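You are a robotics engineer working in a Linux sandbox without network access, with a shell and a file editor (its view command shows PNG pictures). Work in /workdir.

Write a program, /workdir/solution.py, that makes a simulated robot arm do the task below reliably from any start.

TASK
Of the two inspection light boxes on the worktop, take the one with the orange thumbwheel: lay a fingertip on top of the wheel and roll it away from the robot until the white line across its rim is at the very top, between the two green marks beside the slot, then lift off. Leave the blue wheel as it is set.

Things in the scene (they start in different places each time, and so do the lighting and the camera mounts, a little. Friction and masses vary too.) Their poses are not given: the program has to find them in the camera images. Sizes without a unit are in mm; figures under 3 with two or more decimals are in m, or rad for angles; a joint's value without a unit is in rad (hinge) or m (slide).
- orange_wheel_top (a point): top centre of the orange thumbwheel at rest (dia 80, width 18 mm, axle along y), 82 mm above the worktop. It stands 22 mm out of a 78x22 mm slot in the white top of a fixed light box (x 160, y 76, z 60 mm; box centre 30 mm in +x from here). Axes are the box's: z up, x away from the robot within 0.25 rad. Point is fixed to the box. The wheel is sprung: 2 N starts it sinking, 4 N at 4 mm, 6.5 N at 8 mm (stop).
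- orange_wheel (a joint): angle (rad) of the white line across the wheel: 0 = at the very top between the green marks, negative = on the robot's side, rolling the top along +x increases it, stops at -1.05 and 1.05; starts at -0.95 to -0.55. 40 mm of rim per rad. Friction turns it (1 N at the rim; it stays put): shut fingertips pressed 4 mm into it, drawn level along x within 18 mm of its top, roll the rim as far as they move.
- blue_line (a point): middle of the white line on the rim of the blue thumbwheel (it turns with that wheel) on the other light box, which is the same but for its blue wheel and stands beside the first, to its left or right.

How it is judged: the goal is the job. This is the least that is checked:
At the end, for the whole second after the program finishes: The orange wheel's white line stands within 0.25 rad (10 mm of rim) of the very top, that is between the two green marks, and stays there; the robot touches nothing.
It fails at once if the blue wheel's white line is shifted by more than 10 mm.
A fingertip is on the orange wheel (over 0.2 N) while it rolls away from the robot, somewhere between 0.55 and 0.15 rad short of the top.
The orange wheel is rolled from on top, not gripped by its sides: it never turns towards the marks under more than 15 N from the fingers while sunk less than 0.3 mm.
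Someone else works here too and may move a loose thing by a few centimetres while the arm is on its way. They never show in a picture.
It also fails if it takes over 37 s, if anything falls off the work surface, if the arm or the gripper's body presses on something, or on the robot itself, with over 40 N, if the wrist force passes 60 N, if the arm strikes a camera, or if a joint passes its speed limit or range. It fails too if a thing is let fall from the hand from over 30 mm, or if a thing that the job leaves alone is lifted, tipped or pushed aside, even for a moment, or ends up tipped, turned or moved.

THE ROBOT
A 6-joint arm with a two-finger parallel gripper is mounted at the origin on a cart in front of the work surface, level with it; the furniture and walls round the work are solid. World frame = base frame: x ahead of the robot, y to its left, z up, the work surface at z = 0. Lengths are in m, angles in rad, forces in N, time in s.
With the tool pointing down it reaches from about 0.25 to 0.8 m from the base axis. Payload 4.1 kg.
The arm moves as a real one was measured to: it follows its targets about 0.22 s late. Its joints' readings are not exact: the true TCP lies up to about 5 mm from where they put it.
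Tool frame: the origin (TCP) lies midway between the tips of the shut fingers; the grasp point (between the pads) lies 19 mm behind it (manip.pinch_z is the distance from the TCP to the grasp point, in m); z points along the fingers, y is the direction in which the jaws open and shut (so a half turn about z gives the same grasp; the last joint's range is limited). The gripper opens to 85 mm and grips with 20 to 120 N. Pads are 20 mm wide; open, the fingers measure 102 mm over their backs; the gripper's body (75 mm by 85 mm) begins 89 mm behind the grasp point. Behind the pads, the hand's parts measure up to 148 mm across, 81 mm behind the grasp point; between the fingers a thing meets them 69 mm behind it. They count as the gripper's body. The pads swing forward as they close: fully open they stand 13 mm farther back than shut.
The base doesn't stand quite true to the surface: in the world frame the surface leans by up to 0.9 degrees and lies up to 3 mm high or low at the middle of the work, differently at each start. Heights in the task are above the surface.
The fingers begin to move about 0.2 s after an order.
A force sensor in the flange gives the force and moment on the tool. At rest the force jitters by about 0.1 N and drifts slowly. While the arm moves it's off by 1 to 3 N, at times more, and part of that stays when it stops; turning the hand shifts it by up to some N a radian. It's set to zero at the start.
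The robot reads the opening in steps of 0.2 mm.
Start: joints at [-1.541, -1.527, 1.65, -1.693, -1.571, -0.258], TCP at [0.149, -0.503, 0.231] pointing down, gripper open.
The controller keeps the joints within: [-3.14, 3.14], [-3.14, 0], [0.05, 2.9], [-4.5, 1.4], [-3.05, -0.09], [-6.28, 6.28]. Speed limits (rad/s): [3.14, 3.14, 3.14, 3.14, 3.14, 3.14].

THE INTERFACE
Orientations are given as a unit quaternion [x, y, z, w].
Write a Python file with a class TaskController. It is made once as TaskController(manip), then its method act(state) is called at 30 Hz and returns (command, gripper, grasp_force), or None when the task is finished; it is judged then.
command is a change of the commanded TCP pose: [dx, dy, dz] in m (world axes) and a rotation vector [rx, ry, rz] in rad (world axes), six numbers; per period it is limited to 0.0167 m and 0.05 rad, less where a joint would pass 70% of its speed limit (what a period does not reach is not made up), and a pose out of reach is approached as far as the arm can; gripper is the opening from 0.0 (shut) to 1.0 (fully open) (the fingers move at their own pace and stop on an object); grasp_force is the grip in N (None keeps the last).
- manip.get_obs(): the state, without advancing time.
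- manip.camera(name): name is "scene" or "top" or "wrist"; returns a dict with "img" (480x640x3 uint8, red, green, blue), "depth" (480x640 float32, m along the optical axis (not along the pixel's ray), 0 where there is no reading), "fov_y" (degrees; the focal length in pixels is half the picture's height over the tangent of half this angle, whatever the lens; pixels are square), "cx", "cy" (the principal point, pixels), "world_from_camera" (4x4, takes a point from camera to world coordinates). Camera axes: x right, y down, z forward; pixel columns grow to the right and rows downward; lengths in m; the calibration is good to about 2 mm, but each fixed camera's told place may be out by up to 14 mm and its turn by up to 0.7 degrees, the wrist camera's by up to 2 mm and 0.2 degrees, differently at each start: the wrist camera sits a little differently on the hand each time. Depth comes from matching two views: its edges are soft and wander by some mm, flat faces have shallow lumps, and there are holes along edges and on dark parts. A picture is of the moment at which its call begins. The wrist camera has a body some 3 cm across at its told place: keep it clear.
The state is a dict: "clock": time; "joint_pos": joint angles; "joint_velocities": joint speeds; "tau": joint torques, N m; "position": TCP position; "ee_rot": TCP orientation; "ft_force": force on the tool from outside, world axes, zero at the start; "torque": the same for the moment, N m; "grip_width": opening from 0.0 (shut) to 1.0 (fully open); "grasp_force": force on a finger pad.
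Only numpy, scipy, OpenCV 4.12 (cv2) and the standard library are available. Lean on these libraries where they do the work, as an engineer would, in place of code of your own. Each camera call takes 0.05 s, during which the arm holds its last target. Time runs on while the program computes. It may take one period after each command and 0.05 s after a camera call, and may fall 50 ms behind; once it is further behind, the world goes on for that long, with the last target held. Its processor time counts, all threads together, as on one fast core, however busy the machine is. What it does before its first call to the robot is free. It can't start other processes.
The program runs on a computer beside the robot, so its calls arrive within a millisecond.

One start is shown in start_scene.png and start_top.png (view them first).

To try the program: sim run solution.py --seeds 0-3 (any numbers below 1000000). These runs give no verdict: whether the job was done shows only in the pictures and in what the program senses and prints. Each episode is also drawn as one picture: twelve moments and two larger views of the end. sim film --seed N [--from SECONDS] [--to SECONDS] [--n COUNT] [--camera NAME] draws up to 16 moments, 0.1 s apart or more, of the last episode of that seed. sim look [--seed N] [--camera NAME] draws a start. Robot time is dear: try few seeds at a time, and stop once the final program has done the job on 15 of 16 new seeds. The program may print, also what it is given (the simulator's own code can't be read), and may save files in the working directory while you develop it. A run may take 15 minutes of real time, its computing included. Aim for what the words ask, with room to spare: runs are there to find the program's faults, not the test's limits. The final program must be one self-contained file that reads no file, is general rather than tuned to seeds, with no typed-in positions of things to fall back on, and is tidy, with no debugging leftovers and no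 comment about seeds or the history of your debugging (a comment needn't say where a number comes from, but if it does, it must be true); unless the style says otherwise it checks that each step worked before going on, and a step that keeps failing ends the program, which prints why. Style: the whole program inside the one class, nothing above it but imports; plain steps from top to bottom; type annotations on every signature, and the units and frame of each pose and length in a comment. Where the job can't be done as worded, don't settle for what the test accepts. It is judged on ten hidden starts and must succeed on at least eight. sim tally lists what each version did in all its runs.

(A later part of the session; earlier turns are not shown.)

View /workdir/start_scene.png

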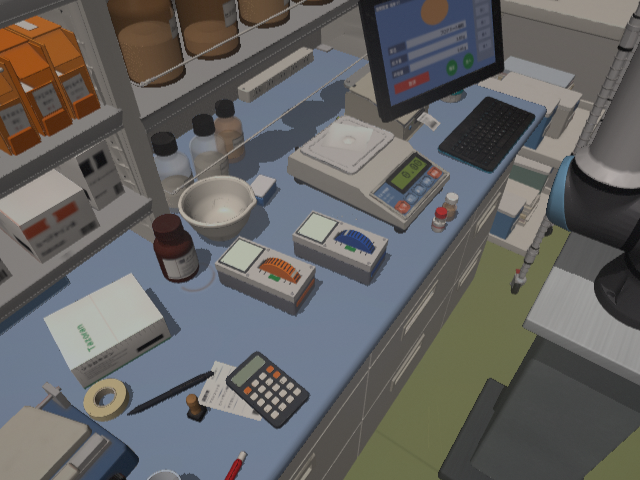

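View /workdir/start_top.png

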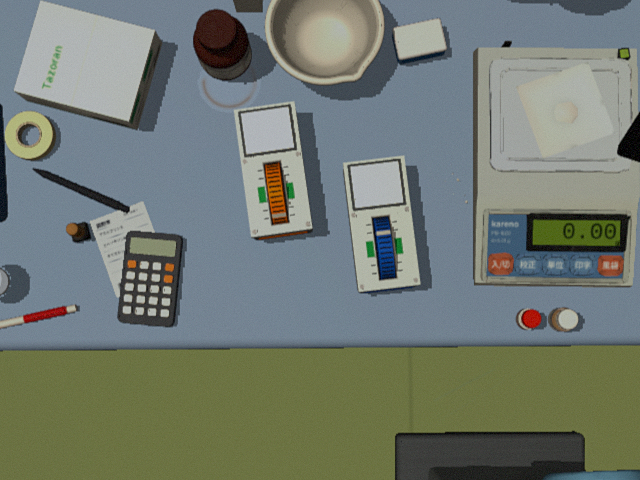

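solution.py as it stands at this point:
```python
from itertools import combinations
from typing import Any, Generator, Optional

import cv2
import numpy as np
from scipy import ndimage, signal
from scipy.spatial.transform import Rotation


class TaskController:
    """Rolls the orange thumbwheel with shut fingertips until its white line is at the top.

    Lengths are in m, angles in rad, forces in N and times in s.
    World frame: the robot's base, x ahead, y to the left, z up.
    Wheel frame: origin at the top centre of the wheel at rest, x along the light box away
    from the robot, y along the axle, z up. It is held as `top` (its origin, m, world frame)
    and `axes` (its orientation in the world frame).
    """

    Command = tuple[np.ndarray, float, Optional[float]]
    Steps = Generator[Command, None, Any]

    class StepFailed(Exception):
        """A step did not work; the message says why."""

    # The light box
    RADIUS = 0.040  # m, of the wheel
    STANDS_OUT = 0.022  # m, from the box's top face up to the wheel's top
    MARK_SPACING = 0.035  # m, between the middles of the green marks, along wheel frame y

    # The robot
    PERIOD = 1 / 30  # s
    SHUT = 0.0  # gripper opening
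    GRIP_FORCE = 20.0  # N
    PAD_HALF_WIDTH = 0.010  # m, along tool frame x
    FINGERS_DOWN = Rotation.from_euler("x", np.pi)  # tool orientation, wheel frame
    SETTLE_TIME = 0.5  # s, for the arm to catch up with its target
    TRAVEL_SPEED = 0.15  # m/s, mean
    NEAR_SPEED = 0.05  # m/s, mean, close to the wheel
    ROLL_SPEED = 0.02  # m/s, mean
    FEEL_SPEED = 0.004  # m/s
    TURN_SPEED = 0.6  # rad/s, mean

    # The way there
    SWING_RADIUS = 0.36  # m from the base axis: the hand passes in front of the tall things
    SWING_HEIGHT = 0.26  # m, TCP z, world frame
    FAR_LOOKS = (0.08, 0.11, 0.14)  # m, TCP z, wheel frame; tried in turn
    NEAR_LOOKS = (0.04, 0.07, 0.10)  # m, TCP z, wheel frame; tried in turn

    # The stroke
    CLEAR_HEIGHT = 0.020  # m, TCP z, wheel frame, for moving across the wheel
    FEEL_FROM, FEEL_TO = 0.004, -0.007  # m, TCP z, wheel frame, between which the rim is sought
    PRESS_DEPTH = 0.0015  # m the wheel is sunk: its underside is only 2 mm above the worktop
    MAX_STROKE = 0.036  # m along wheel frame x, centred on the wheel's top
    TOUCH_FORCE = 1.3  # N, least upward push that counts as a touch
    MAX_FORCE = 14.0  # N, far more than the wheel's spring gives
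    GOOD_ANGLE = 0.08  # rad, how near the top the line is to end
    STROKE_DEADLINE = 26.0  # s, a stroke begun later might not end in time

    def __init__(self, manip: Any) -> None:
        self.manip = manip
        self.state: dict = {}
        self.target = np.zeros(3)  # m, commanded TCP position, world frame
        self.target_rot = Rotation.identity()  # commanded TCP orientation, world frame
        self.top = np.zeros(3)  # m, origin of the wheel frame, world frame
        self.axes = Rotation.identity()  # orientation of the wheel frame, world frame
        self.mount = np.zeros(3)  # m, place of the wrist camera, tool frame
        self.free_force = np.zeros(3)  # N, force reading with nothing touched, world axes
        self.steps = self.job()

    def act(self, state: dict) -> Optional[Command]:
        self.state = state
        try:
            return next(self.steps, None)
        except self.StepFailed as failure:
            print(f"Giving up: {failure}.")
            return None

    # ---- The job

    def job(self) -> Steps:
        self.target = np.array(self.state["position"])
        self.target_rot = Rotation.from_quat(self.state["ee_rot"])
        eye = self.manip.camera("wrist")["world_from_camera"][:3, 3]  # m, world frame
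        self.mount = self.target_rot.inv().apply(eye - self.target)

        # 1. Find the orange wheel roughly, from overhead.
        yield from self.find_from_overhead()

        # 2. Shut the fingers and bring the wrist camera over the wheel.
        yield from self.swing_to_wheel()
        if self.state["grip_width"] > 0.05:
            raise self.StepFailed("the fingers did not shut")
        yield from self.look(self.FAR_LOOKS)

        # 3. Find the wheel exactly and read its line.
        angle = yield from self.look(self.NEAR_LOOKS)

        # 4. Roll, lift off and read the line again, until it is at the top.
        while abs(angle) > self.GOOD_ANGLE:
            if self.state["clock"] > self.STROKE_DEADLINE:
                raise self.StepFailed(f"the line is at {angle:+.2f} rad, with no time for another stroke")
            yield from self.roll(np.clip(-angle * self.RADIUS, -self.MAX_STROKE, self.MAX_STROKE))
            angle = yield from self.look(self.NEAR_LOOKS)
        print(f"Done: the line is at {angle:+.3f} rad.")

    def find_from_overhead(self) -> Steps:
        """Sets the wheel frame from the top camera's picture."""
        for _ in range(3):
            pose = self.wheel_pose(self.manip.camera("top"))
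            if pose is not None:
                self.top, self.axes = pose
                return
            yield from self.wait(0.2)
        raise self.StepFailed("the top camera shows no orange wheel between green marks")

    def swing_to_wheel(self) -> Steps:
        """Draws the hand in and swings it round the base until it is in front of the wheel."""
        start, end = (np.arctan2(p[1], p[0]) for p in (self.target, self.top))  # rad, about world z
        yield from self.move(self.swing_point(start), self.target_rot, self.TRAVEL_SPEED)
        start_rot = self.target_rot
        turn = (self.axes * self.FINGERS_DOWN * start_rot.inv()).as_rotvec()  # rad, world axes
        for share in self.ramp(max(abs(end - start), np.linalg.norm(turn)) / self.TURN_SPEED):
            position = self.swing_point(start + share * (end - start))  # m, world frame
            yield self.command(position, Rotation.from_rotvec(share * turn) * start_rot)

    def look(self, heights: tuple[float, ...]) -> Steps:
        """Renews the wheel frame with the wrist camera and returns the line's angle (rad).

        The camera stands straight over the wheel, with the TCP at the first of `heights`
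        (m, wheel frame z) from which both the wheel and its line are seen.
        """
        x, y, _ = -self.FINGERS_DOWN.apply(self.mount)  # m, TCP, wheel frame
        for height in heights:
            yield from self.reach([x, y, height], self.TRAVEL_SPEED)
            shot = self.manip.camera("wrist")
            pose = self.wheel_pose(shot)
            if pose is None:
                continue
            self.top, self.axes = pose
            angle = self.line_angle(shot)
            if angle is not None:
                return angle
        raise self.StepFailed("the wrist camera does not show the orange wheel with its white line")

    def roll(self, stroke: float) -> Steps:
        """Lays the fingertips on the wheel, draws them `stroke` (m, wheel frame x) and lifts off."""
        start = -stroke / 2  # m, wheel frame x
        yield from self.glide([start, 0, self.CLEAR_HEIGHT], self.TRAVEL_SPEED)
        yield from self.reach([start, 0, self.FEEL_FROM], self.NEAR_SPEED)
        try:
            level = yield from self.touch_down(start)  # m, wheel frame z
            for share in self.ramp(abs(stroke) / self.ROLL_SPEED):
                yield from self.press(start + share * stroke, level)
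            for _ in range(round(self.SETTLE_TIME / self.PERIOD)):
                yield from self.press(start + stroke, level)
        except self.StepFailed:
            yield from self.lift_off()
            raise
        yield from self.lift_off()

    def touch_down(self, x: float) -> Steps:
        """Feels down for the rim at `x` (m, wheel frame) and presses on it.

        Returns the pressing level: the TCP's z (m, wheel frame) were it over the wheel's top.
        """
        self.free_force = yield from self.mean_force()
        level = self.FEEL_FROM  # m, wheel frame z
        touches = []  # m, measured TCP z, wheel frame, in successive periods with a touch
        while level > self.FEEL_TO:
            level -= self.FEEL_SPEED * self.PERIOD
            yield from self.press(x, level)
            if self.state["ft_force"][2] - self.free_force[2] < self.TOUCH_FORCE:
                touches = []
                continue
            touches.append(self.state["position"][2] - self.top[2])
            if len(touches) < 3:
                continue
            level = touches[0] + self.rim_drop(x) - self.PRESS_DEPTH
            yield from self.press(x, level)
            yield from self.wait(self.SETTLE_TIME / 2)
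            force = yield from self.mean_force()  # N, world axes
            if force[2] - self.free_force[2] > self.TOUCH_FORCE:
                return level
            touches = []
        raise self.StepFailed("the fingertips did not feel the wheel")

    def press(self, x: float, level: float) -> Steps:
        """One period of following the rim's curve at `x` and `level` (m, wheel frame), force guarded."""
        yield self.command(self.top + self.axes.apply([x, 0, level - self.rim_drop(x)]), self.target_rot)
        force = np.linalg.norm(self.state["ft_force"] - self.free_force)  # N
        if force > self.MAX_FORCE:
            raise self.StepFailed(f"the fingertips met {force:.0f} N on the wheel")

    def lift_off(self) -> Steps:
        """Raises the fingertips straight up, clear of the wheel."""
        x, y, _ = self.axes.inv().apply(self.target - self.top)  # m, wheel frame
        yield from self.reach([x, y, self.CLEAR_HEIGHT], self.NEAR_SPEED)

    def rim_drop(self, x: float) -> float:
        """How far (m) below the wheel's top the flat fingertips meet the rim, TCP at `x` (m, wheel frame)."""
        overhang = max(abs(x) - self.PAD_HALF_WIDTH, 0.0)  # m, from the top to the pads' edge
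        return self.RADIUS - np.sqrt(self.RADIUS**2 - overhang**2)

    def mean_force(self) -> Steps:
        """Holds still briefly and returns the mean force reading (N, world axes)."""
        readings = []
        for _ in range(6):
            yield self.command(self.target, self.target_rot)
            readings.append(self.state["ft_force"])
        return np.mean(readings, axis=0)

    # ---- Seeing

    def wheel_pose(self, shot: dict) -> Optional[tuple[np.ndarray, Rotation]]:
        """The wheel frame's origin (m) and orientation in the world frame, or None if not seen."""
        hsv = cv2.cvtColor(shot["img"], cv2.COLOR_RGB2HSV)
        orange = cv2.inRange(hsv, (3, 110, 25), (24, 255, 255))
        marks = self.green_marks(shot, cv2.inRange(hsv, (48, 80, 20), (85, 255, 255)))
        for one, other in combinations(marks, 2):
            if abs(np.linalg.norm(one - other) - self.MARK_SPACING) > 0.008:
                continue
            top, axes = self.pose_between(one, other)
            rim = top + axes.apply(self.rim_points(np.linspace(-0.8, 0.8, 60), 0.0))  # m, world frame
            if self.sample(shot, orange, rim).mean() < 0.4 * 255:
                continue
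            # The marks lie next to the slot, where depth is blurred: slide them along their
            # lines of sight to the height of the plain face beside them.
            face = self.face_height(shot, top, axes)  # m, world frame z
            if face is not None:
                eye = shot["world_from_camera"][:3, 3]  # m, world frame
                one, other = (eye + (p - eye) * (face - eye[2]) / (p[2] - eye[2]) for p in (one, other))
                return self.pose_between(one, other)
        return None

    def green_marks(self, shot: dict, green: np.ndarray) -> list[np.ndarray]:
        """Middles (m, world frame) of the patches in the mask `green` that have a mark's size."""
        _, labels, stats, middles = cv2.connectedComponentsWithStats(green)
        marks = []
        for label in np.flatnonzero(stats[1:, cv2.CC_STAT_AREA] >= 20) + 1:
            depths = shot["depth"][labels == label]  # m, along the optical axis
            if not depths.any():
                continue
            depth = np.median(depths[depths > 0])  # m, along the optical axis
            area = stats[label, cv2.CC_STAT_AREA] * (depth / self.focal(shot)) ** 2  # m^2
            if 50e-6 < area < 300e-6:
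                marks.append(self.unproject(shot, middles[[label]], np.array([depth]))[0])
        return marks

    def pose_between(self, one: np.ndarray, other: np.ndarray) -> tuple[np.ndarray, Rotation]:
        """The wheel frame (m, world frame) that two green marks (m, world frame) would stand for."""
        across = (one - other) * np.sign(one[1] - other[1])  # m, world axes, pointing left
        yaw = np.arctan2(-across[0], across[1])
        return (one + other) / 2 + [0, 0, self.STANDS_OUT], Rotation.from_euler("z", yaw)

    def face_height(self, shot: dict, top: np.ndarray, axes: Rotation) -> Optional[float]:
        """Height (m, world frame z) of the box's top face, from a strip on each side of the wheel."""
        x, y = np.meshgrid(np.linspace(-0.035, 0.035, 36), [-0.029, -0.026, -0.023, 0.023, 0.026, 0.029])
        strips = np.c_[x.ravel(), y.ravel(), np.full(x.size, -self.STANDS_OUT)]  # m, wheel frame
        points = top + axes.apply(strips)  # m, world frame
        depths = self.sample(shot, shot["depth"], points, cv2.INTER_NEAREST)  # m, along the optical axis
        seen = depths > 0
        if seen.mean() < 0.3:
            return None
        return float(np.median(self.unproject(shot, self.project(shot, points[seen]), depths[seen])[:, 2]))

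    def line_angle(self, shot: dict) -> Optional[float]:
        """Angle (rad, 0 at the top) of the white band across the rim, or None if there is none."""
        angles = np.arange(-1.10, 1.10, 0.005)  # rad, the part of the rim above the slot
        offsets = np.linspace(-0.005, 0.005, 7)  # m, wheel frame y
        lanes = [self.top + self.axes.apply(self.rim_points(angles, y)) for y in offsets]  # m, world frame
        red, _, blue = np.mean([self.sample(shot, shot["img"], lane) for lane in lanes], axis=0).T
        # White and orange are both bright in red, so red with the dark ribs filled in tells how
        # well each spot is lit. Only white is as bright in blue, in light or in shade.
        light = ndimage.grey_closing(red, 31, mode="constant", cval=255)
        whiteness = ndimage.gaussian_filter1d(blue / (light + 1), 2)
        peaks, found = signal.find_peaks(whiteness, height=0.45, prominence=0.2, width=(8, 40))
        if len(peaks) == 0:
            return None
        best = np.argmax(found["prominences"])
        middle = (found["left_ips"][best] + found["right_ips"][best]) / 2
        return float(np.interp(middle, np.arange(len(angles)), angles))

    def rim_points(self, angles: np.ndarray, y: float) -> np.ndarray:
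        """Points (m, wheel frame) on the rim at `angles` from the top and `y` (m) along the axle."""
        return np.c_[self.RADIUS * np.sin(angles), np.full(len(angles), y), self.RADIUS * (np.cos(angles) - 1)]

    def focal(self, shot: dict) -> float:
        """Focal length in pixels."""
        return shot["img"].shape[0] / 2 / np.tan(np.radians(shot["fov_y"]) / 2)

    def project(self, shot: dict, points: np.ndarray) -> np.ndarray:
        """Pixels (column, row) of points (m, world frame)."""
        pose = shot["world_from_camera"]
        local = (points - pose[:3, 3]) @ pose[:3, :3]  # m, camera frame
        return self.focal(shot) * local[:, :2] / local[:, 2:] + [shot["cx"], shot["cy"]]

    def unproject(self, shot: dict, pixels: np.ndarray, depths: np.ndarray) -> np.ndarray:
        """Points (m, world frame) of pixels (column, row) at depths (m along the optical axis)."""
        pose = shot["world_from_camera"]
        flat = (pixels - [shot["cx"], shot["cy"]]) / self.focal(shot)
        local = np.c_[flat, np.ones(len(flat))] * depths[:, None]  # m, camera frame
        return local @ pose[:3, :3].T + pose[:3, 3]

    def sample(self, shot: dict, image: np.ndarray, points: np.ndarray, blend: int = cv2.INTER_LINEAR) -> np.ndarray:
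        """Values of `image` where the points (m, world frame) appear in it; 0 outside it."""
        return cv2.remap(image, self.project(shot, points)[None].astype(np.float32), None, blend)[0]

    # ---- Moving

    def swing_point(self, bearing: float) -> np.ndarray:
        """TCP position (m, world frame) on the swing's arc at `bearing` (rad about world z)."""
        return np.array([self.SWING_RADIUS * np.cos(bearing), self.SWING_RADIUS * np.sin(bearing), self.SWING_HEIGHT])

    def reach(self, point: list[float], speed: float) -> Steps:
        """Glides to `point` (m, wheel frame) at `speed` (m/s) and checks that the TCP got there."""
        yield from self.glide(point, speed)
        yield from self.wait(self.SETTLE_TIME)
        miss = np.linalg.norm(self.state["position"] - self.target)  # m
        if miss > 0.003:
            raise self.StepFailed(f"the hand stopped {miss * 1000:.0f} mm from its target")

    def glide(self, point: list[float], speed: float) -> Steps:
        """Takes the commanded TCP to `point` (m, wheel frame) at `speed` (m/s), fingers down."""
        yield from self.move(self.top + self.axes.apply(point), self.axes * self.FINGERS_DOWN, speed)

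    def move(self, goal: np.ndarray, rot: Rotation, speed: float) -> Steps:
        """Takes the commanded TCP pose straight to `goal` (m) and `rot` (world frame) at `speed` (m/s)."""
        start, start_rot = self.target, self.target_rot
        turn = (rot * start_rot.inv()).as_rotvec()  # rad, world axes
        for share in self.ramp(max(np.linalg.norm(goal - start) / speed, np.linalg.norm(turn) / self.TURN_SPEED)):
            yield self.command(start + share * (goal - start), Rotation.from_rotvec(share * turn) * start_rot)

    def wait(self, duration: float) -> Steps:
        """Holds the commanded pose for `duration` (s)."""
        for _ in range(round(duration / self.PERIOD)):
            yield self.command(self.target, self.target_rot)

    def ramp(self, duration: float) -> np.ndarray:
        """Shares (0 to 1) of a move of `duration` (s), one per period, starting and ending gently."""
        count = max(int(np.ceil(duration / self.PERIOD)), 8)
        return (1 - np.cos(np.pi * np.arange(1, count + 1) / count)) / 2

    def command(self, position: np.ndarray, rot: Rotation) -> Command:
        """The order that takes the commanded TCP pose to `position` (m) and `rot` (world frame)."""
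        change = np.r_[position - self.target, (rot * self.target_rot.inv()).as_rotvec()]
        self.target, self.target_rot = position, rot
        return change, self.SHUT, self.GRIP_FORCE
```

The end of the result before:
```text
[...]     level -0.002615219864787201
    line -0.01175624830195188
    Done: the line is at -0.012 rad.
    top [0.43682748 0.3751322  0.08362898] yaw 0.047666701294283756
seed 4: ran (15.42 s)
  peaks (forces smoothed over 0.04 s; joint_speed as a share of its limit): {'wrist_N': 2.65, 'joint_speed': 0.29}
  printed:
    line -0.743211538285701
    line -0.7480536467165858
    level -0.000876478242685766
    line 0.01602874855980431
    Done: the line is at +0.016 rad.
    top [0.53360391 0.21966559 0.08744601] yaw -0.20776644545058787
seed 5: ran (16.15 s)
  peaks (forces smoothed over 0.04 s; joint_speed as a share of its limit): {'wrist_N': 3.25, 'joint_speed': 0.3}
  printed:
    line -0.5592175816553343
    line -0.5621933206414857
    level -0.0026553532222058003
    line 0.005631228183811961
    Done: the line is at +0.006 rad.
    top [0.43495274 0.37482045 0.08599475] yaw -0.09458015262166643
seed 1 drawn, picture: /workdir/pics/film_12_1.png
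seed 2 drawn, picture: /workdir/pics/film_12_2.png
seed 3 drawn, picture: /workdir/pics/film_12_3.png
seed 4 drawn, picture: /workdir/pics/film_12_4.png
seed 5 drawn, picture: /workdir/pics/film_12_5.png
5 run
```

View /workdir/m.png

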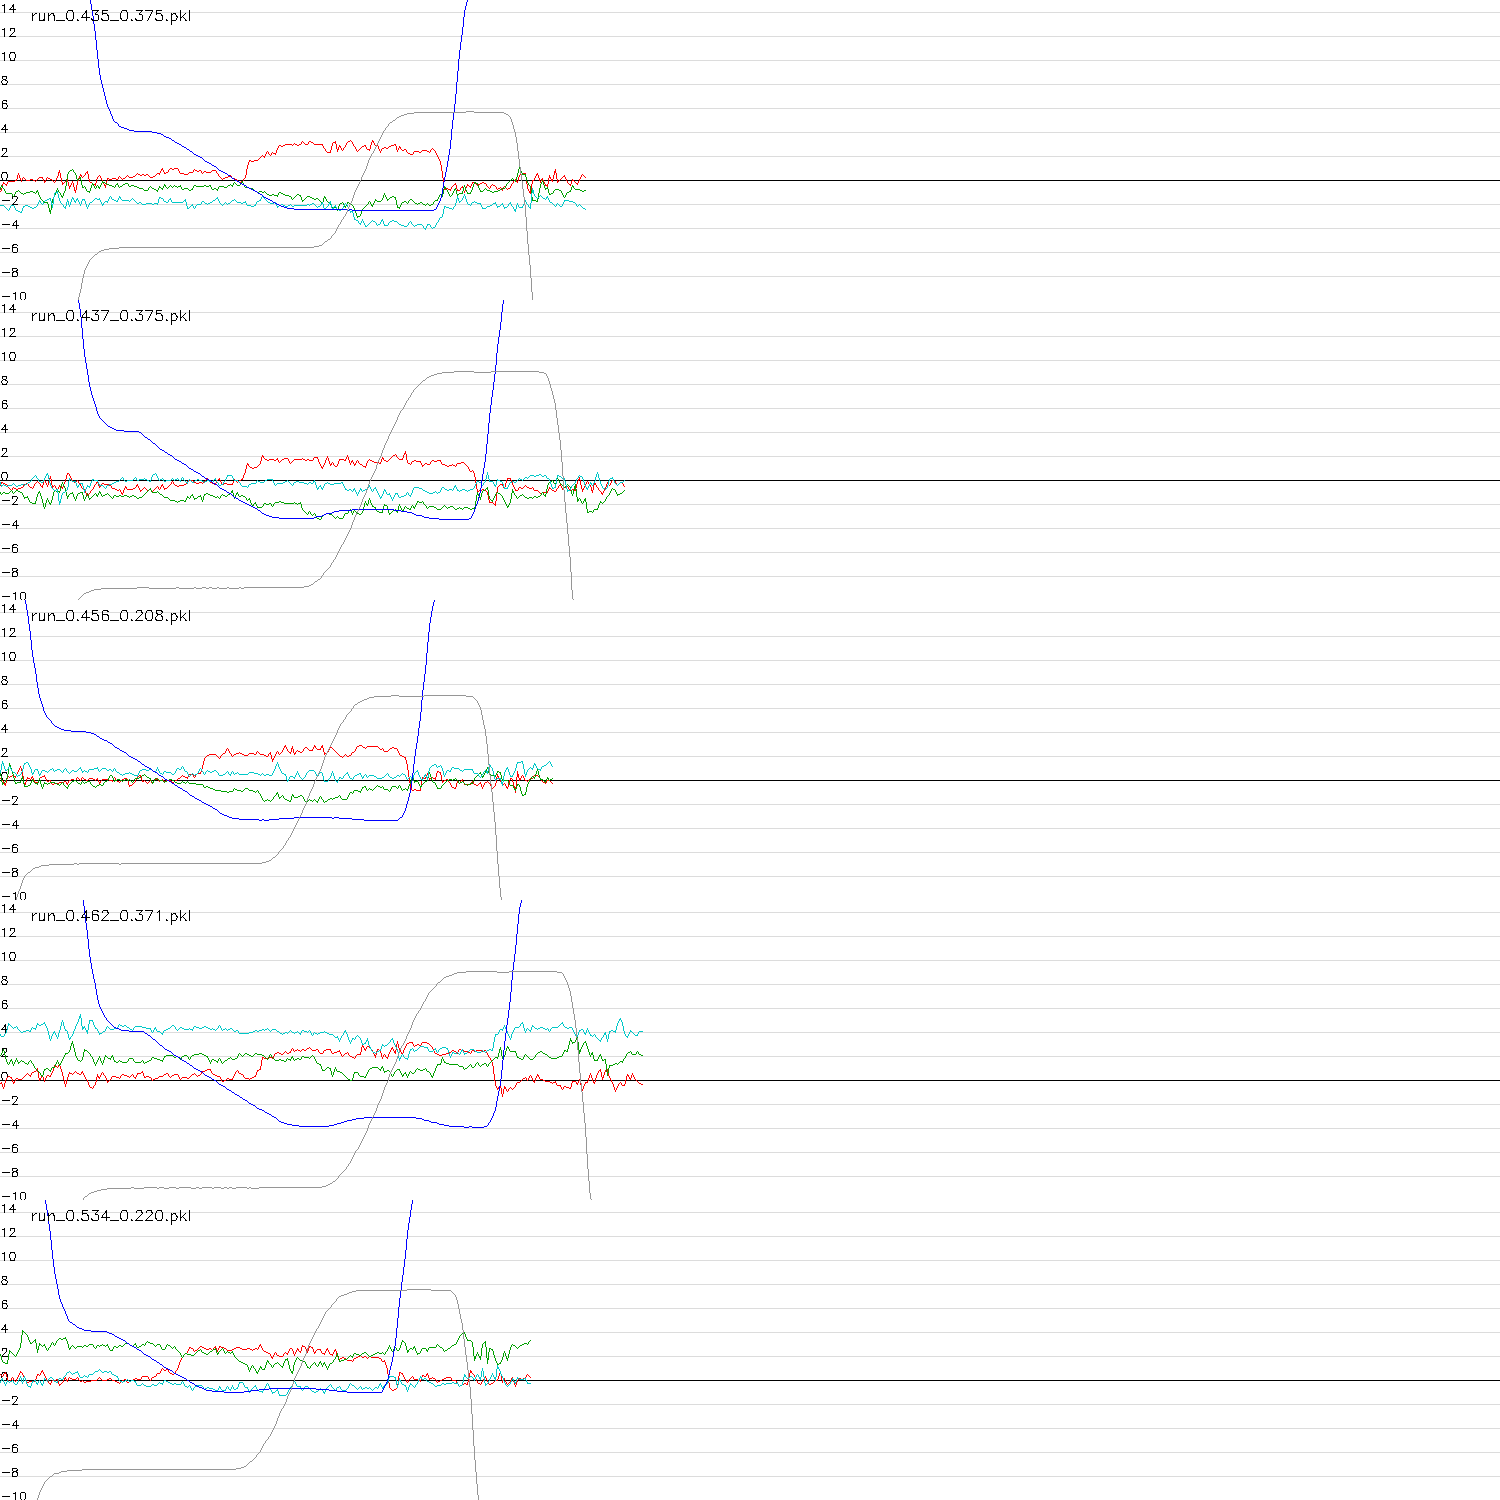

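```bash
cd /workdir; python3 - <<'E'
s=open('solution.py').read()
s=s.replace('''        except self.StepFailed:
            yield from self.lift_off()
            raise
''','''        except self.StepFailed as failure:
            print(f"Stroke broken off: {failure}.")
''').replace("FEEL_FROM, FEEL_TO = 0.004,","FEEL_FROM, FEEL_TO = 0.005,").replace("STROKE_DEADLINE = 26.0","STROKE_DEADLINE = 25.5")
s=s.replace('''        print(f"Done''','''        print(f"Done''').replace('''            yield from self.roll(np.clip''','''            print(f"The line is at {angle:+.3f} rad: rolling.")
            yield from self.roll(np.clip''')
open('solution.py','w').write(s)
E
sim run solution.py --seeds 100-107
```

```text
seed 100: ran (16.42 s)
  peaks (forces smoothed over 0.04 s; joint_speed as a share of its limit): {'wrist_N': 2.99, 'joint_speed': 0.3}
  printed:
    The line is at -0.887 rad: rolling.
    Done: the line is at +0.021 rad.
seed 101: ran (17.75 s)
  peaks (forces smoothed over 0.04 s; joint_speed as a share of its limit): {'wrist_N': 6.25, 'joint_speed': 0.3}
  printed:
    The line is at -0.875 rad: rolling.
    Done: the line is at +0.010 rad.
seed 102: ran (15.82 s)
  peaks (forces smoothed over 0.04 s; joint_speed as a share of its limit): {'wrist_N': 2.86, 'joint_speed': 0.29}
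  printed:
    The line is at -0.871 rad: rolling.
    Done: the line is at +0.014 rad.
seed 103: ran (16.92 s)
  peaks (forces smoothed over 0.04 s; joint_speed as a share of its limit): {'wrist_N': 2.74, 'joint_speed': 0.29}
  printed:
    The line is at -0.795 rad: rolling.
    Done: the line is at +0.017 rad.
seed 104: ran (16.02 s)
  peaks (forces smoothed over 0.04 s; joint_speed as a share of its limit): {'wrist_N': 2.95, 'joint_speed': 0.3}
  printed:
    The line is at -0.634 rad: rolling.
    Done: the line is at +0.011 rad.
seed 105: ran (16.78 s)
  peaks (forces smoothed over 0.04 s; joint_speed as a share of its limit): {'wrist_N': 2.74, 'joint_speed': 0.3}
  printed:
    The line is at -0.837 rad: rolling.
    Done: the line is at +0.005 rad.
seed 106: ran (17.35 s)
  peaks (forces smoothed over 0.04 s; joint_speed as a share of its limit): {'wrist_N': 3.14, 'joint_speed': 0.29}
  printed:
    The line is at -0.954 rad: rolling.
    Done: the line is at -0.036 rad.
seed 107: ran (15.42 s)
  peaks (forces smoothed over 0.04 s; joint_speed as a share of its limit): {'wrist_N': 2.76, 'joint_speed': 0.3}
  printed:
    The line is at -0.632 rad: rolling.
    Done: the line is at +0.008 rad.
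seed 100 drawn, picture: /workdir/pics/film_20_100.png
seed 101 drawn, picture: /workdir/pics/film_20_101.png
seed 102 drawn, picture: /workdir/pics/film_20_102.png
seed 103 drawn, picture: /workdir/pics/film_20_103.png
seed 104 drawn, picture: /workdir/pics/film_20_104.png
seed 105 drawn, picture: /workdir/pics/film_20_105.png
seed 106 drawn, picture: /workdir/pics/film_20_106.png
seed 107 drawn, picture: /workdir/pics/film_20_107.png
8 run
```

```bash
cd /workdir; sim run solution.py --seeds 108-115 | grep -v drawn; python3 - <<'E'
import cv2,glob,numpy as np
fs=sorted(glob.glob('pics/film_*_1[01][0-9].png'),key=lambda f:f[-7:])
t=[]
for f in fs:
    i=cv2.imread(f)[675:]; t.append(cv2.putText(np.hstack([i[:300,200:400],i[100:400,720:1020]]),f[-7:-4],(5,290),0,.7,(0,255,255),2))
cv2.imwrite('m.png',np.vstack([np.hstack(t[k:k+4]) for k in range(0,16,4)]))
E
```

View /workdir/m.png

```text
seed 108: ran (15.62 s)
  peaks (forces smoothed over 0.04 s; joint_speed as a share of its limit): {'wrist_N': 2.88, 'joint_speed': 0.29}
  printed:
    The line is at -0.720 rad: rolling.
    Done: the line is at +0.004 rad.
seed 109: ran (16.35 s)
  peaks (forces smoothed over 0.04 s; joint_speed as a share of its limit): {'wrist_N': 2.97, 'joint_speed': 0.3}
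  printed:
    The line is at -0.566 rad: rolling.
    Done: the line is at +0.007 rad.
seed 110: ran (17.25 s)
  peaks (forces smoothed over 0.04 s; joint_speed as a share of its limit): {'wrist_N': 3.01, 'joint_speed': 0.3}
  printed:
    The line is at -0.792 rad: rolling.
    Done: the line is at +0.008 rad.
seed 111: ran (16.02 s)
  peaks (forces smoothed over 0.04 s; joint_speed as a share of its limit): {'wrist_N': 2.8, 'joint_speed': 0.29}
  printed:
    The line is at -0.895 rad: rolling.
    Done: the line is at +0.025 rad.
seed 112: ran (16.25 s)
  peaks (forces smoothed over 0.04 s; joint_speed as a share of its limit): {'wrist_N': 5.07, 'joint_speed': 0.3}
  printed:
    The line is at -0.683 rad: rolling.
    Done: the line is at +0.009 rad.
seed 113: ran (15.65 s)
  peaks (forces smoothed over 0.04 s; joint_speed as a share of its limit): {'wrist_N': 2.82, 'joint_speed': 0.29}
  printed:
    The line is at -0.686 rad: rolling.
    Done: the line is at +0.013 rad.
seed 114: ran (16.65 s)
  peaks (forces smoothed over 0.04 s; joint_speed as a share of its limit): {'wrist_N': 3.33, 'joint_speed': 0.3}
  printed:
    The line is at -0.924 rad: rolling.
    Done: the line is at -0.019 rad.
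seed 115: ran (15.88 s)
  peaks (forces smoothed over 0.04 s; joint_speed as a share of its limit): {'wrist_N': 2.64, 'joint_speed': 0.3}
  printed:
    The line is at -0.792 rad: rolling.
    Done: the line is at +0.015 rad.
8 run
```

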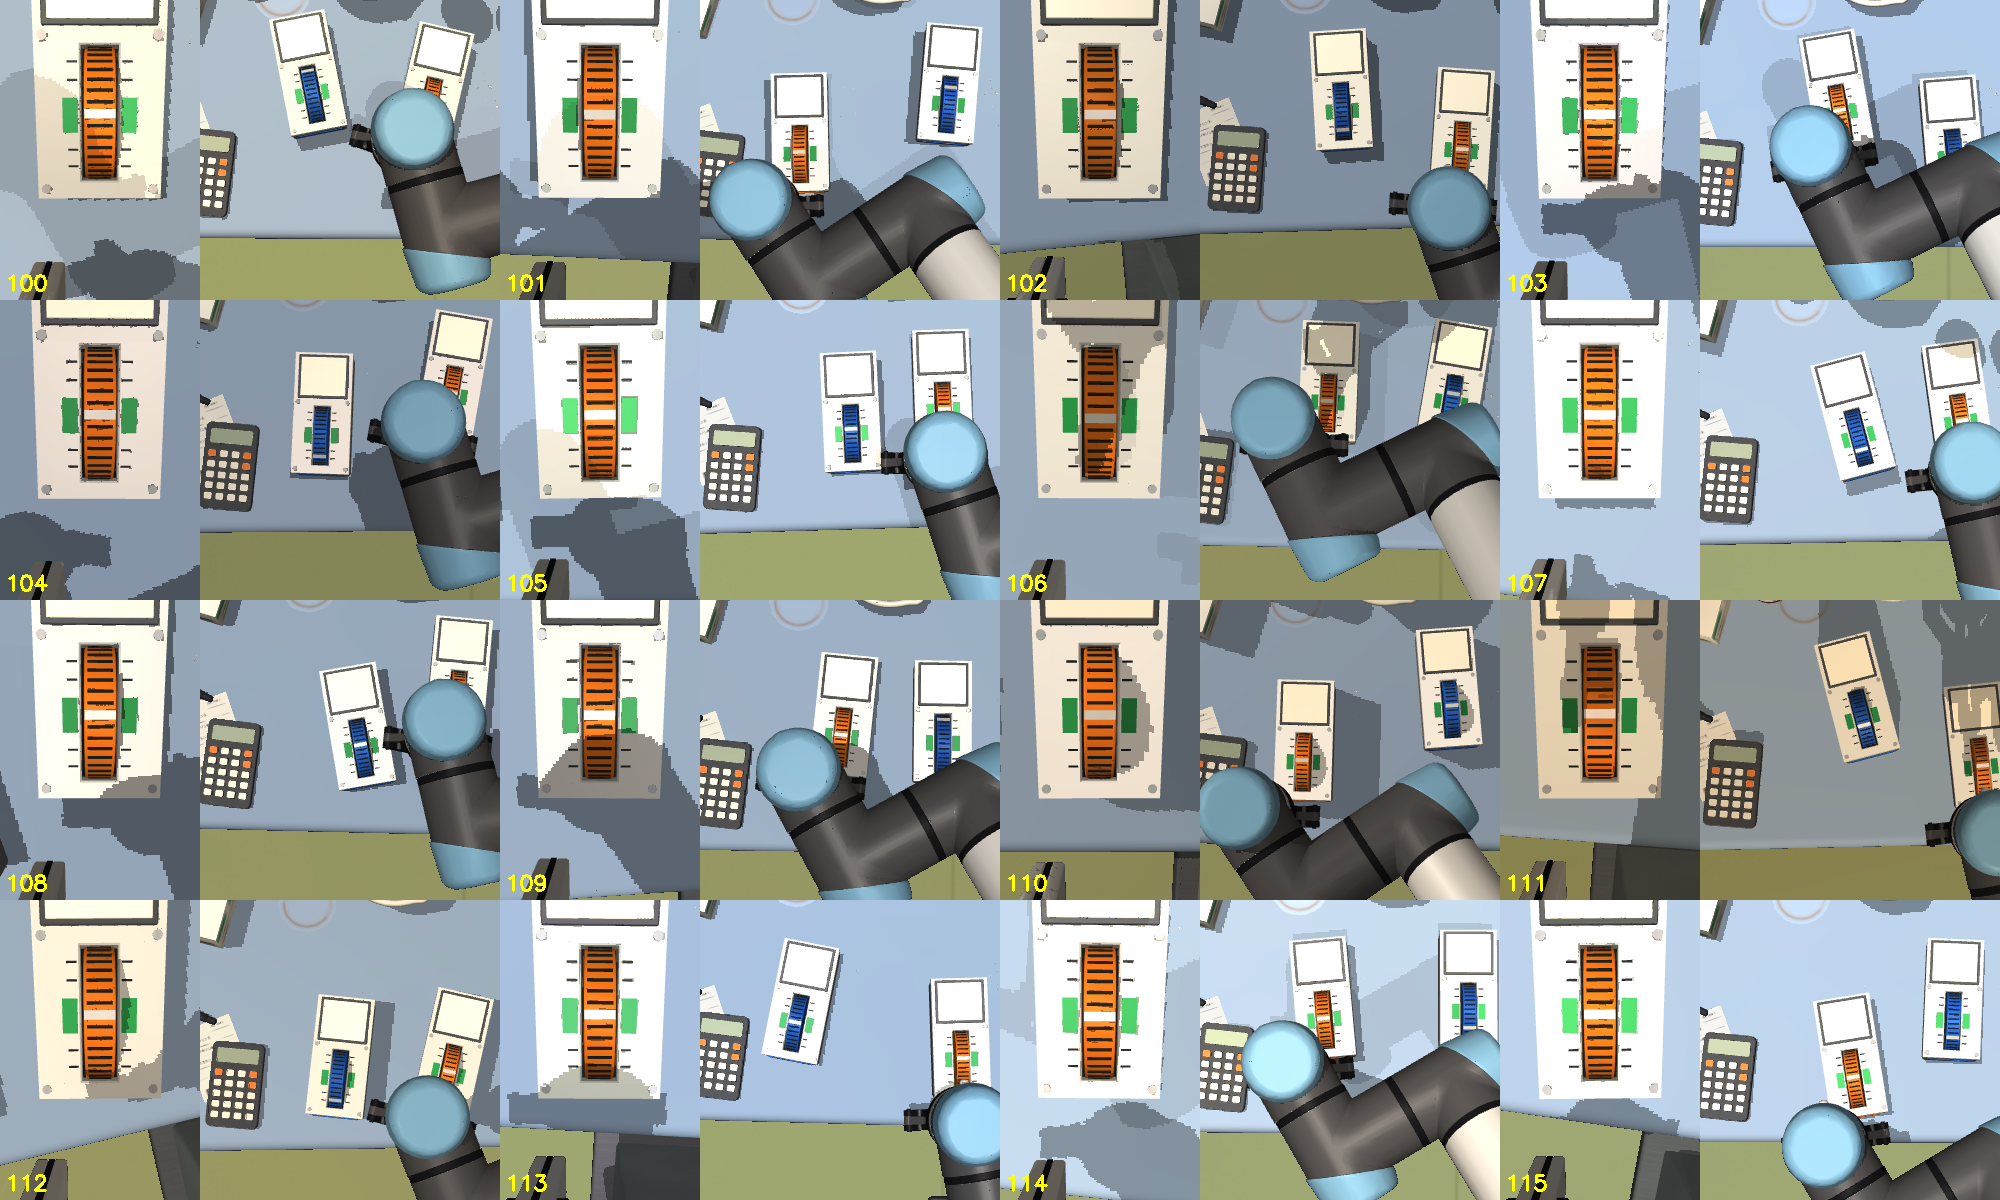

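```bash
cd /workdir; rm -rf probe.py dev.py exp.py tail.py an.py v.py v2.py off.py pl.py *.pkl m.png m2.png __pycache__; cat solution.py; sim tally
```

```text
from itertools import combinations
from typing import Any, Generator, Optional

import cv2
import numpy as np
from scipy import ndimage, signal
from scipy.spatial.transform import Rotation


class TaskController:
    """Rolls the orange thumbwheel with shut fingertips until its white line is at the top.

    Lengths are in m, angles in rad, forces in N and times in s.
    World frame: the robot's base, x ahead, y to the left, z up.
    Wheel frame: origin at the top centre of the wheel at rest, x along the light box away
    from the robot, y along the axle, z up. It is held as `top` (its origin, m, world frame)
    and `axes` (its orientation in the world frame).
    """

    Command = tuple[np.ndarray, float, Optional[float]]
    Steps = Generator[Command, None, Any]

    class StepFailed(Exception):
        """A step did not work; the message says why."""

    # The light box
    RADIUS = 0.040  # m, of the wheel
    STANDS_OUT = 0.022  # m, from the box's top face up to the wheel's top
    MARK_SPACING = 0.035  # m, between the middles of the green marks, along wheel frame y

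    # The robot
    PERIOD = 1 / 30  # s
    SHUT = 0.0  # gripper opening
    GRIP_FORCE = 20.0  # N
    PAD_HALF_WIDTH = 0.010  # m, along tool frame x
    FINGERS_DOWN = Rotation.from_euler("x", np.pi)  # tool orientation, wheel frame
    SETTLE_TIME = 0.5  # s, for the arm to catch up with its target
    TRAVEL_SPEED = 0.15  # m/s, mean
    NEAR_SPEED = 0.05  # m/s, mean, close to the wheel
    ROLL_SPEED = 0.02  # m/s, mean
    FEEL_SPEED = 0.004  # m/s
    TURN_SPEED = 0.6  # rad/s, mean

    # The way there
    SWING_RADIUS = 0.36  # m from the base axis: the hand passes in front of the tall things
    SWING_HEIGHT = 0.26  # m, TCP z, world frame
    FAR_LOOKS = (0.08, 0.11, 0.14)  # m, TCP z, wheel frame; tried in turn
    NEAR_LOOKS = (0.04, 0.07, 0.10)  # m, TCP z, wheel frame; tried in turn

    # The stroke
    CLEAR_HEIGHT = 0.020  # m, TCP z, wheel frame, for moving across the wheel
    FEEL_FROM, FEEL_TO = 0.005, -0.007  # m, TCP z, wheel frame, between which the rim is sought
    PRESS_DEPTH = 0.0015  # m the wheel is sunk: its underside is only 2 mm above the worktop
    MAX_STROKE = 0.036  # m along wheel frame x, centred on the wheel's top
    TOUCH_FORCE = 1.3  # N, least upward push that counts as a touch
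    MAX_FORCE = 14.0  # N, far more than the wheel's spring gives
    GOOD_ANGLE = 0.08  # rad, how near the top the line is to end
    STROKE_DEADLINE = 25.5  # s, a stroke begun later might not end in time

    def __init__(self, manip: Any) -> None:
        self.manip = manip
        self.state: dict = {}
        self.target = np.zeros(3)  # m, commanded TCP position, world frame
        self.target_rot = Rotation.identity()  # commanded TCP orientation, world frame
        self.top = np.zeros(3)  # m, origin of the wheel frame, world frame
        self.axes = Rotation.identity()  # orientation of the wheel frame, world frame
        self.mount = np.zeros(3)  # m, place of the wrist camera, tool frame
        self.free_force = np.zeros(3)  # N, force reading with nothing touched, world axes
        self.steps = self.job()

    def act(self, state: dict) -> Optional[Command]:
        self.state = state
        try:
            return next(self.steps, None)
        except self.StepFailed as failure:
            print(f"Giving up: {failure}.")
            return None

    # ---- The job

    def job(self) -> Steps:
        self.target = np.array(self.state["position"])
        self.target_rot = Rotation.from_quat(self.state["ee_rot"])
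        eye = self.manip.camera("wrist")["world_from_camera"][:3, 3]  # m, world frame
        self.mount = self.target_rot.inv().apply(eye - self.target)

        # 1. Find the orange wheel roughly, from overhead.
        yield from self.find_from_overhead()

        # 2. Shut the fingers and bring the wrist camera over the wheel.
        yield from self.swing_to_wheel()
        if self.state["grip_width"] > 0.05:
            raise self.StepFailed("the fingers did not shut")
        yield from self.look(self.FAR_LOOKS)

        # 3. Find the wheel exactly and read its line.
        angle = yield from self.look(self.NEAR_LOOKS)

        # 4. Roll, lift off and read the line again, until it is at the top.
        while abs(angle) > self.GOOD_ANGLE:
            if self.state["clock"] > self.STROKE_DEADLINE:
                raise self.StepFailed(f"the line is at {angle:+.2f} rad, with no time for another stroke")
            print(f"The line is at {angle:+.3f} rad: rolling.")
            yield from self.roll(np.clip(-angle * self.RADIUS, -self.MAX_STROKE, self.MAX_STROKE))
            angle = yield from self.look(self.NEAR_LOOKS)
        print(f"Done: the line is at {angle:+.3f} rad.")

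    def find_from_overhead(self) -> Steps:
        """Sets the wheel frame from the top camera's picture."""
        for _ in range(3):
            pose = self.wheel_pose(self.manip.camera("top"))
            if pose is not None:
                self.top, self.axes = pose
                return
            yield from self.wait(0.2)
        raise self.StepFailed("the top camera shows no orange wheel between green marks")

    def swing_to_wheel(self) -> Steps:
        """Draws the hand in and swings it round the base until it is in front of the wheel."""
        start, end = (np.arctan2(p[1], p[0]) for p in (self.target, self.top))  # rad, about world z
        yield from self.move(self.swing_point(start), self.target_rot, self.TRAVEL_SPEED)
        start_rot = self.target_rot
        turn = (self.axes * self.FINGERS_DOWN * start_rot.inv()).as_rotvec()  # rad, world axes
        for share in self.ramp(max(abs(end - start), np.linalg.norm(turn)) / self.TURN_SPEED):
            position = self.swing_point(start + share * (end - start))  # m, world frame
            yield self.command(position, Rotation.from_rotvec(share * turn) * start_rot)

    def look(self, heights: tuple[float, ...]) -> Steps:
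        """Renews the wheel frame with the wrist camera and returns the line's angle (rad).

        The camera stands straight over the wheel, with the TCP at the first of `heights`
        (m, wheel frame z) from which both the wheel and its line are seen.
        """
        x, y, _ = -self.FINGERS_DOWN.apply(self.mount)  # m, TCP, wheel frame
        for height in heights:
            yield from self.reach([x, y, height], self.TRAVEL_SPEED)
            shot = self.manip.camera("wrist")
            pose = self.wheel_pose(shot)
            if pose is None:
                continue
            self.top, self.axes = pose
            angle = self.line_angle(shot)
            if angle is not None:
                return angle
        raise self.StepFailed("the wrist camera does not show the orange wheel with its white line")

    def roll(self, stroke: float) -> Steps:
        """Lays the fingertips on the wheel, draws them `stroke` (m, wheel frame x) and lifts off."""
        start = -stroke / 2  # m, wheel frame x
        yield from self.glide([start, 0, self.CLEAR_HEIGHT], self.TRAVEL_SPEED)
        yield from self.reach([start, 0, self.FEEL_FROM], self.NEAR_SPEED)
        try:
            level = yield from self.touch_down(start)  # m, wheel frame z
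            for share in self.ramp(abs(stroke) / self.ROLL_SPEED):
                yield from self.press(start + share * stroke, level)
            for _ in range(round(self.SETTLE_TIME / self.PERIOD)):
                yield from self.press(start + stroke, level)
        except self.StepFailed as failure:
            print(f"Stroke broken off: {failure}.")
        yield from self.lift_off()

    def touch_down(self, x: float) -> Steps:
        """Feels down for the rim at `x` (m, wheel frame) and presses on it.

        Returns the pressing level: the TCP's z (m, wheel frame) were it over the wheel's top.
        """
        self.free_force = yield from self.mean_force()
        level = self.FEEL_FROM  # m, wheel frame z
        touches = []  # m, measured TCP z, wheel frame, in successive periods with a touch
        while level > self.FEEL_TO:
            level -= self.FEEL_SPEED * self.PERIOD
            yield from self.press(x, level)
            if self.state["ft_force"][2] - self.free_force[2] < self.TOUCH_FORCE:
                touches = []
                continue
            touches.append(self.state["position"][2] - self.top[2])
            if len(touches) < 3:
                continue
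            level = touches[0] + self.rim_drop(x) - self.PRESS_DEPTH
            yield from self.press(x, level)
            yield from self.wait(self.SETTLE_TIME / 2)
            force = yield from self.mean_force()  # N, world axes
            if force[2] - self.free_force[2] > self.TOUCH_FORCE:
                return level
            touches = []
        raise self.StepFailed("the fingertips did not feel the wheel")

    def press(self, x: float, level: float) -> Steps:
        """One period of following the rim's curve at `x` and `level` (m, wheel frame), force guarded."""
        yield self.command(self.top + self.axes.apply([x, 0, level - self.rim_drop(x)]), self.target_rot)
        force = np.linalg.norm(self.state["ft_force"] - self.free_force)  # N
        if force > self.MAX_FORCE:
            raise self.StepFailed(f"the fingertips met {force:.0f} N on the wheel")

    def lift_off(self) -> Steps:
        """Raises the fingertips straight up, clear of the wheel."""
        x, y, _ = self.axes.inv().apply(self.target - self.top)  # m, wheel frame
        yield from self.reach([x, y, self.CLEAR_HEIGHT], self.NEAR_SPEED)

    def rim_drop(self, x: float) -> float:
        """How far (m) below the wheel's top the flat fingertips meet the rim, TCP at `x` (m, wheel frame)."""
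        overhang = max(abs(x) - self.PAD_HALF_WIDTH, 0.0)  # m, from the top to the pads' edge
        return self.RADIUS - np.sqrt(self.RADIUS**2 - overhang**2)

    def mean_force(self) -> Steps:
        """Holds still briefly and returns the mean force reading (N, world axes)."""
        readings = []
        for _ in range(6):
            yield self.command(self.target, self.target_rot)
            readings.append(self.state["ft_force"])
        return np.mean(readings, axis=0)

    # ---- Seeing

    def wheel_pose(self, shot: dict) -> Optional[tuple[np.ndarray, Rotation]]:
        """The wheel frame's origin (m) and orientation in the world frame, or None if not seen."""
        hsv = cv2.cvtColor(shot["img"], cv2.COLOR_RGB2HSV)
        orange = cv2.inRange(hsv, (3, 110, 25), (24, 255, 255))
        marks = self.green_marks(shot, cv2.inRange(hsv, (48, 80, 20), (85, 255, 255)))
        for one, other in combinations(marks, 2):
            if abs(np.linalg.norm(one - other) - self.MARK_SPACING) > 0.008:
                continue
            top, axes = self.pose_between(one, other)
            rim = top + axes.apply(self.rim_points(np.linspace(-0.8, 0.8, 60), 0.0))  # m, world frame
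            if self.sample(shot, orange, rim).mean() < 0.4 * 255:
                continue
            # The marks lie next to the slot, where depth is blurred: slide them along their
            # lines of sight to the height of the plain face beside them.
            face = self.face_height(shot, top, axes)  # m, world frame z
            if face is not None:
                eye = shot["world_from_camera"][:3, 3]  # m, world frame
                one, other = (eye + (p - eye) * (face - eye[2]) / (p[2] - eye[2]) for p in (one, other))
                return self.pose_between(one, other)
        return None

    def green_marks(self, shot: dict, green: np.ndarray) -> list[np.ndarray]:
        """Middles (m, world frame) of the patches in the mask `green` that have a mark's size."""
        _, labels, stats, middles = cv2.connectedComponentsWithStats(green)
        marks = []
        for label in np.flatnonzero(stats[1:, cv2.CC_STAT_AREA] >= 20) + 1:
            depths = shot["depth"][labels == label]  # m, along the optical axis
            if not depths.any():
                continue
            depth = np.median(depths[depths > 0])  # m, along the optical axis
            area = stats[label, cv2.CC_STAT_AREA] * (depth / self.focal(shot)) ** 2  # m^2
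            if 50e-6 < area < 300e-6:
                marks.append(self.unproject(shot, middles[[label]], np.array([depth]))[0])
        return marks

    def pose_between(self, one: np.ndarray, other: np.ndarray) -> tuple[np.ndarray, Rotation]:
        """The wheel frame (m, world frame) that two green marks (m, world frame) would stand for."""
        across = (one - other) * np.sign(one[1] - other[1])  # m, world axes, pointing left
        yaw = np.arctan2(-across[0], across[1])
        return (one + other) / 2 + [0, 0, self.STANDS_OUT], Rotation.from_euler("z", yaw)

    def face_height(self, shot: dict, top: np.ndarray, axes: Rotation) -> Optional[float]:
        """Height (m, world frame z) of the box's top face, from a strip on each side of the wheel."""
        x, y = np.meshgrid(np.linspace(-0.035, 0.035, 36), [-0.029, -0.026, -0.023, 0.023, 0.026, 0.029])
        strips = np.c_[x.ravel(), y.ravel(), np.full(x.size, -self.STANDS_OUT)]  # m, wheel frame
        points = top + axes.apply(strips)  # m, world frame
        depths = self.sample(shot, shot["depth"], points, cv2.INTER_NEAREST)  # m, along the optical axis
        seen = depths > 0
        if seen.mean() < 0.3:
            return None
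        return float(np.median(self.unproject(shot, self.project(shot, points[seen]), depths[seen])[:, 2]))

    def line_angle(self, shot: dict) -> Optional[float]:
        """Angle (rad, 0 at the top) of the white band across the rim, or None if there is none."""
        angles = np.arange(-1.10, 1.10, 0.005)  # rad, the part of the rim above the slot
        offsets = np.linspace(-0.005, 0.005, 7)  # m, wheel frame y
        lanes = [self.top + self.axes.apply(self.rim_points(angles, y)) for y in offsets]  # m, world frame
        red, _, blue = np.mean([self.sample(shot, shot["img"], lane) for lane in lanes], axis=0).T
        # White and orange are both bright in red, so red with the dark ribs filled in tells how
        # well each spot is lit. Only white is as bright in blue, in light or in shade.
        light = ndimage.grey_closing(red, 31, mode="constant", cval=255)
        whiteness = ndimage.gaussian_filter1d(blue / (light + 1), 2)
        peaks, found = signal.find_peaks(whiteness, height=0.45, prominence=0.2, width=(8, 40))
        if len(peaks) == 0:
            return None
        best = np.argmax(found["prominences"])
        middle = (found["left_ips"][best] + found["right_ips"][best]) / 2
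        return float(np.interp(middle, np.arange(len(angles)), angles))

    def rim_points(self, angles: np.ndarray, y: float) -> np.ndarray:
        """Points (m, wheel frame) on the rim at `angles` from the top and `y` (m) along the axle."""
        return np.c_[self.RADIUS * np.sin(angles), np.full(len(angles), y), self.RADIUS * (np.cos(angles) - 1)]

    def focal(self, shot: dict) -> float:
        """Focal length in pixels."""
        return shot["img"].shape[0] / 2 / np.tan(np.radians(shot["fov_y"]) / 2)

    def project(self, shot: dict, points: np.ndarray) -> np.ndarray:
        """Pixels (column, row) of points (m, world frame)."""
        pose = shot["world_from_camera"]
        local = (points - pose[:3, 3]) @ pose[:3, :3]  # m, camera frame
        return self.focal(shot) * local[:, :2] / local[:, 2:] + [shot["cx"], shot["cy"]]

    def unproject(self, shot: dict, pixels: np.ndarray, depths: np.ndarray) -> np.ndarray:
        """Points (m, world frame) of pixels (column, row) at depths (m along the optical axis)."""
        pose = shot["world_from_camera"]
        flat = (pixels - [shot["cx"], shot["cy"]]) / self.focal(shot)
        local = np.c_[flat, np.ones(len(flat))] * depths[:, None]  # m, camera frame
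        return local @ pose[:3, :3].T + pose[:3, 3]

    def sample(self, shot: dict, image: np.ndarray, points: np.ndarray, blend: int = cv2.INTER_LINEAR) -> np.ndarray:
        """Values of `image` where the points (m, world frame) appear in it; 0 outside it."""
        return cv2.remap(image, self.project(shot, points)[None].astype(np.float32), None, blend)[0]

    # ---- Moving

    def swing_point(self, bearing: float) -> np.ndarray:
        """TCP position (m, world frame) on the swing's arc at `bearing` (rad about world z)."""
        return np.array([self.SWING_RADIUS * np.cos(bearing), self.SWING_RADIUS * np.sin(bearing), self.SWING_HEIGHT])

    def reach(self, point: list[float], speed: float) -> Steps:
        """Glides to `point` (m, wheel frame) at `speed` (m/s) and checks that the TCP got there."""
        yield from self.glide(point, speed)
        yield from self.wait(self.SETTLE_TIME)
        miss = np.linalg.norm(self.state["position"] - self.target)  # m
        if miss > 0.003:
            raise self.StepFailed(f"the hand stopped {miss * 1000:.0f} mm from its target")

    def glide(self, point: list[float], speed: float) -> Steps:
        """Takes the commanded TCP to `point` (m, wheel frame) at `speed` (m/s), fingers down."""
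        yield from self.move(self.top + self.axes.apply(point), self.axes * self.FINGERS_DOWN, speed)

    def move(self, goal: np.ndarray, rot: Rotation, speed: float) -> Steps:
        """Takes the commanded TCP pose straight to `goal` (m) and `rot` (world frame) at `speed` (m/s)."""
        start, start_rot = self.target, self.target_rot
        turn = (rot * start_rot.inv()).as_rotvec()  # rad, world axes
        for share in self.ramp(max(np.linalg.norm(goal - start) / speed, np.linalg.norm(turn) / self.TURN_SPEED)):
            yield self.command(start + share * (goal - start), Rotation.from_rotvec(share * turn) * start_rot)

    def wait(self, duration: float) -> Steps:
        """Holds the commanded pose for `duration` (s)."""
        for _ in range(round(duration / self.PERIOD)):
            yield self.command(self.target, self.target_rot)

    def ramp(self, duration: float) -> np.ndarray:
        """Shares (0 to 1) of a move of `duration` (s), one per period, starting and ending gently."""
        count = max(int(np.ceil(duration / self.PERIOD)), 8)
        return (1 - np.cos(np.pi * np.arange(1, count + 1) / count)) / 2

    def command(self, position: np.ndarray, rot: Rotation) -> Command:
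        """The order that takes the commanded TCP pose to `position` (m) and `rot` (world frame)."""
        change = np.r_[position - self.target, (rot * self.target_rot.inv()).as_rotvec()]
        self.target, self.target_rot = position, rot
        return change, self.SHUT, self.GRIP_FORCE
version 1, probe.py: 1 runs, on seeds 0; peak wrist force 0 N, highest fall 0 mm, largest shift of a thing to be left alone 0 mm
version 2, solution.py: 2 runs, on seeds 0-1; peak wrist force 1 N, highest fall 0 mm, largest shift of a thing to be left alone 0 mm
version 3, dev.py: 3 runs, on seeds 0-2; peak wrist force 11 N, highest fall 0 mm, largest shift of a thing to be left alone 0 mm
version 4, exp.py: 1 runs, on seeds 2; peak wrist force 34 N, highest fall 0 mm, largest shift of a thing to be left alone 0 mm
version 5, dev.py: 5 runs, on seeds 1-5; peak wrist force 3 N, highest fall 0 mm, largest shift of a thing to be left alone 0 mm
version 6, solution.py as it stands: 16 runs, on seeds 100-115; peak wrist force 6 N, highest fall 0 mm, largest shift of a thing to be left alone 0 mm
```

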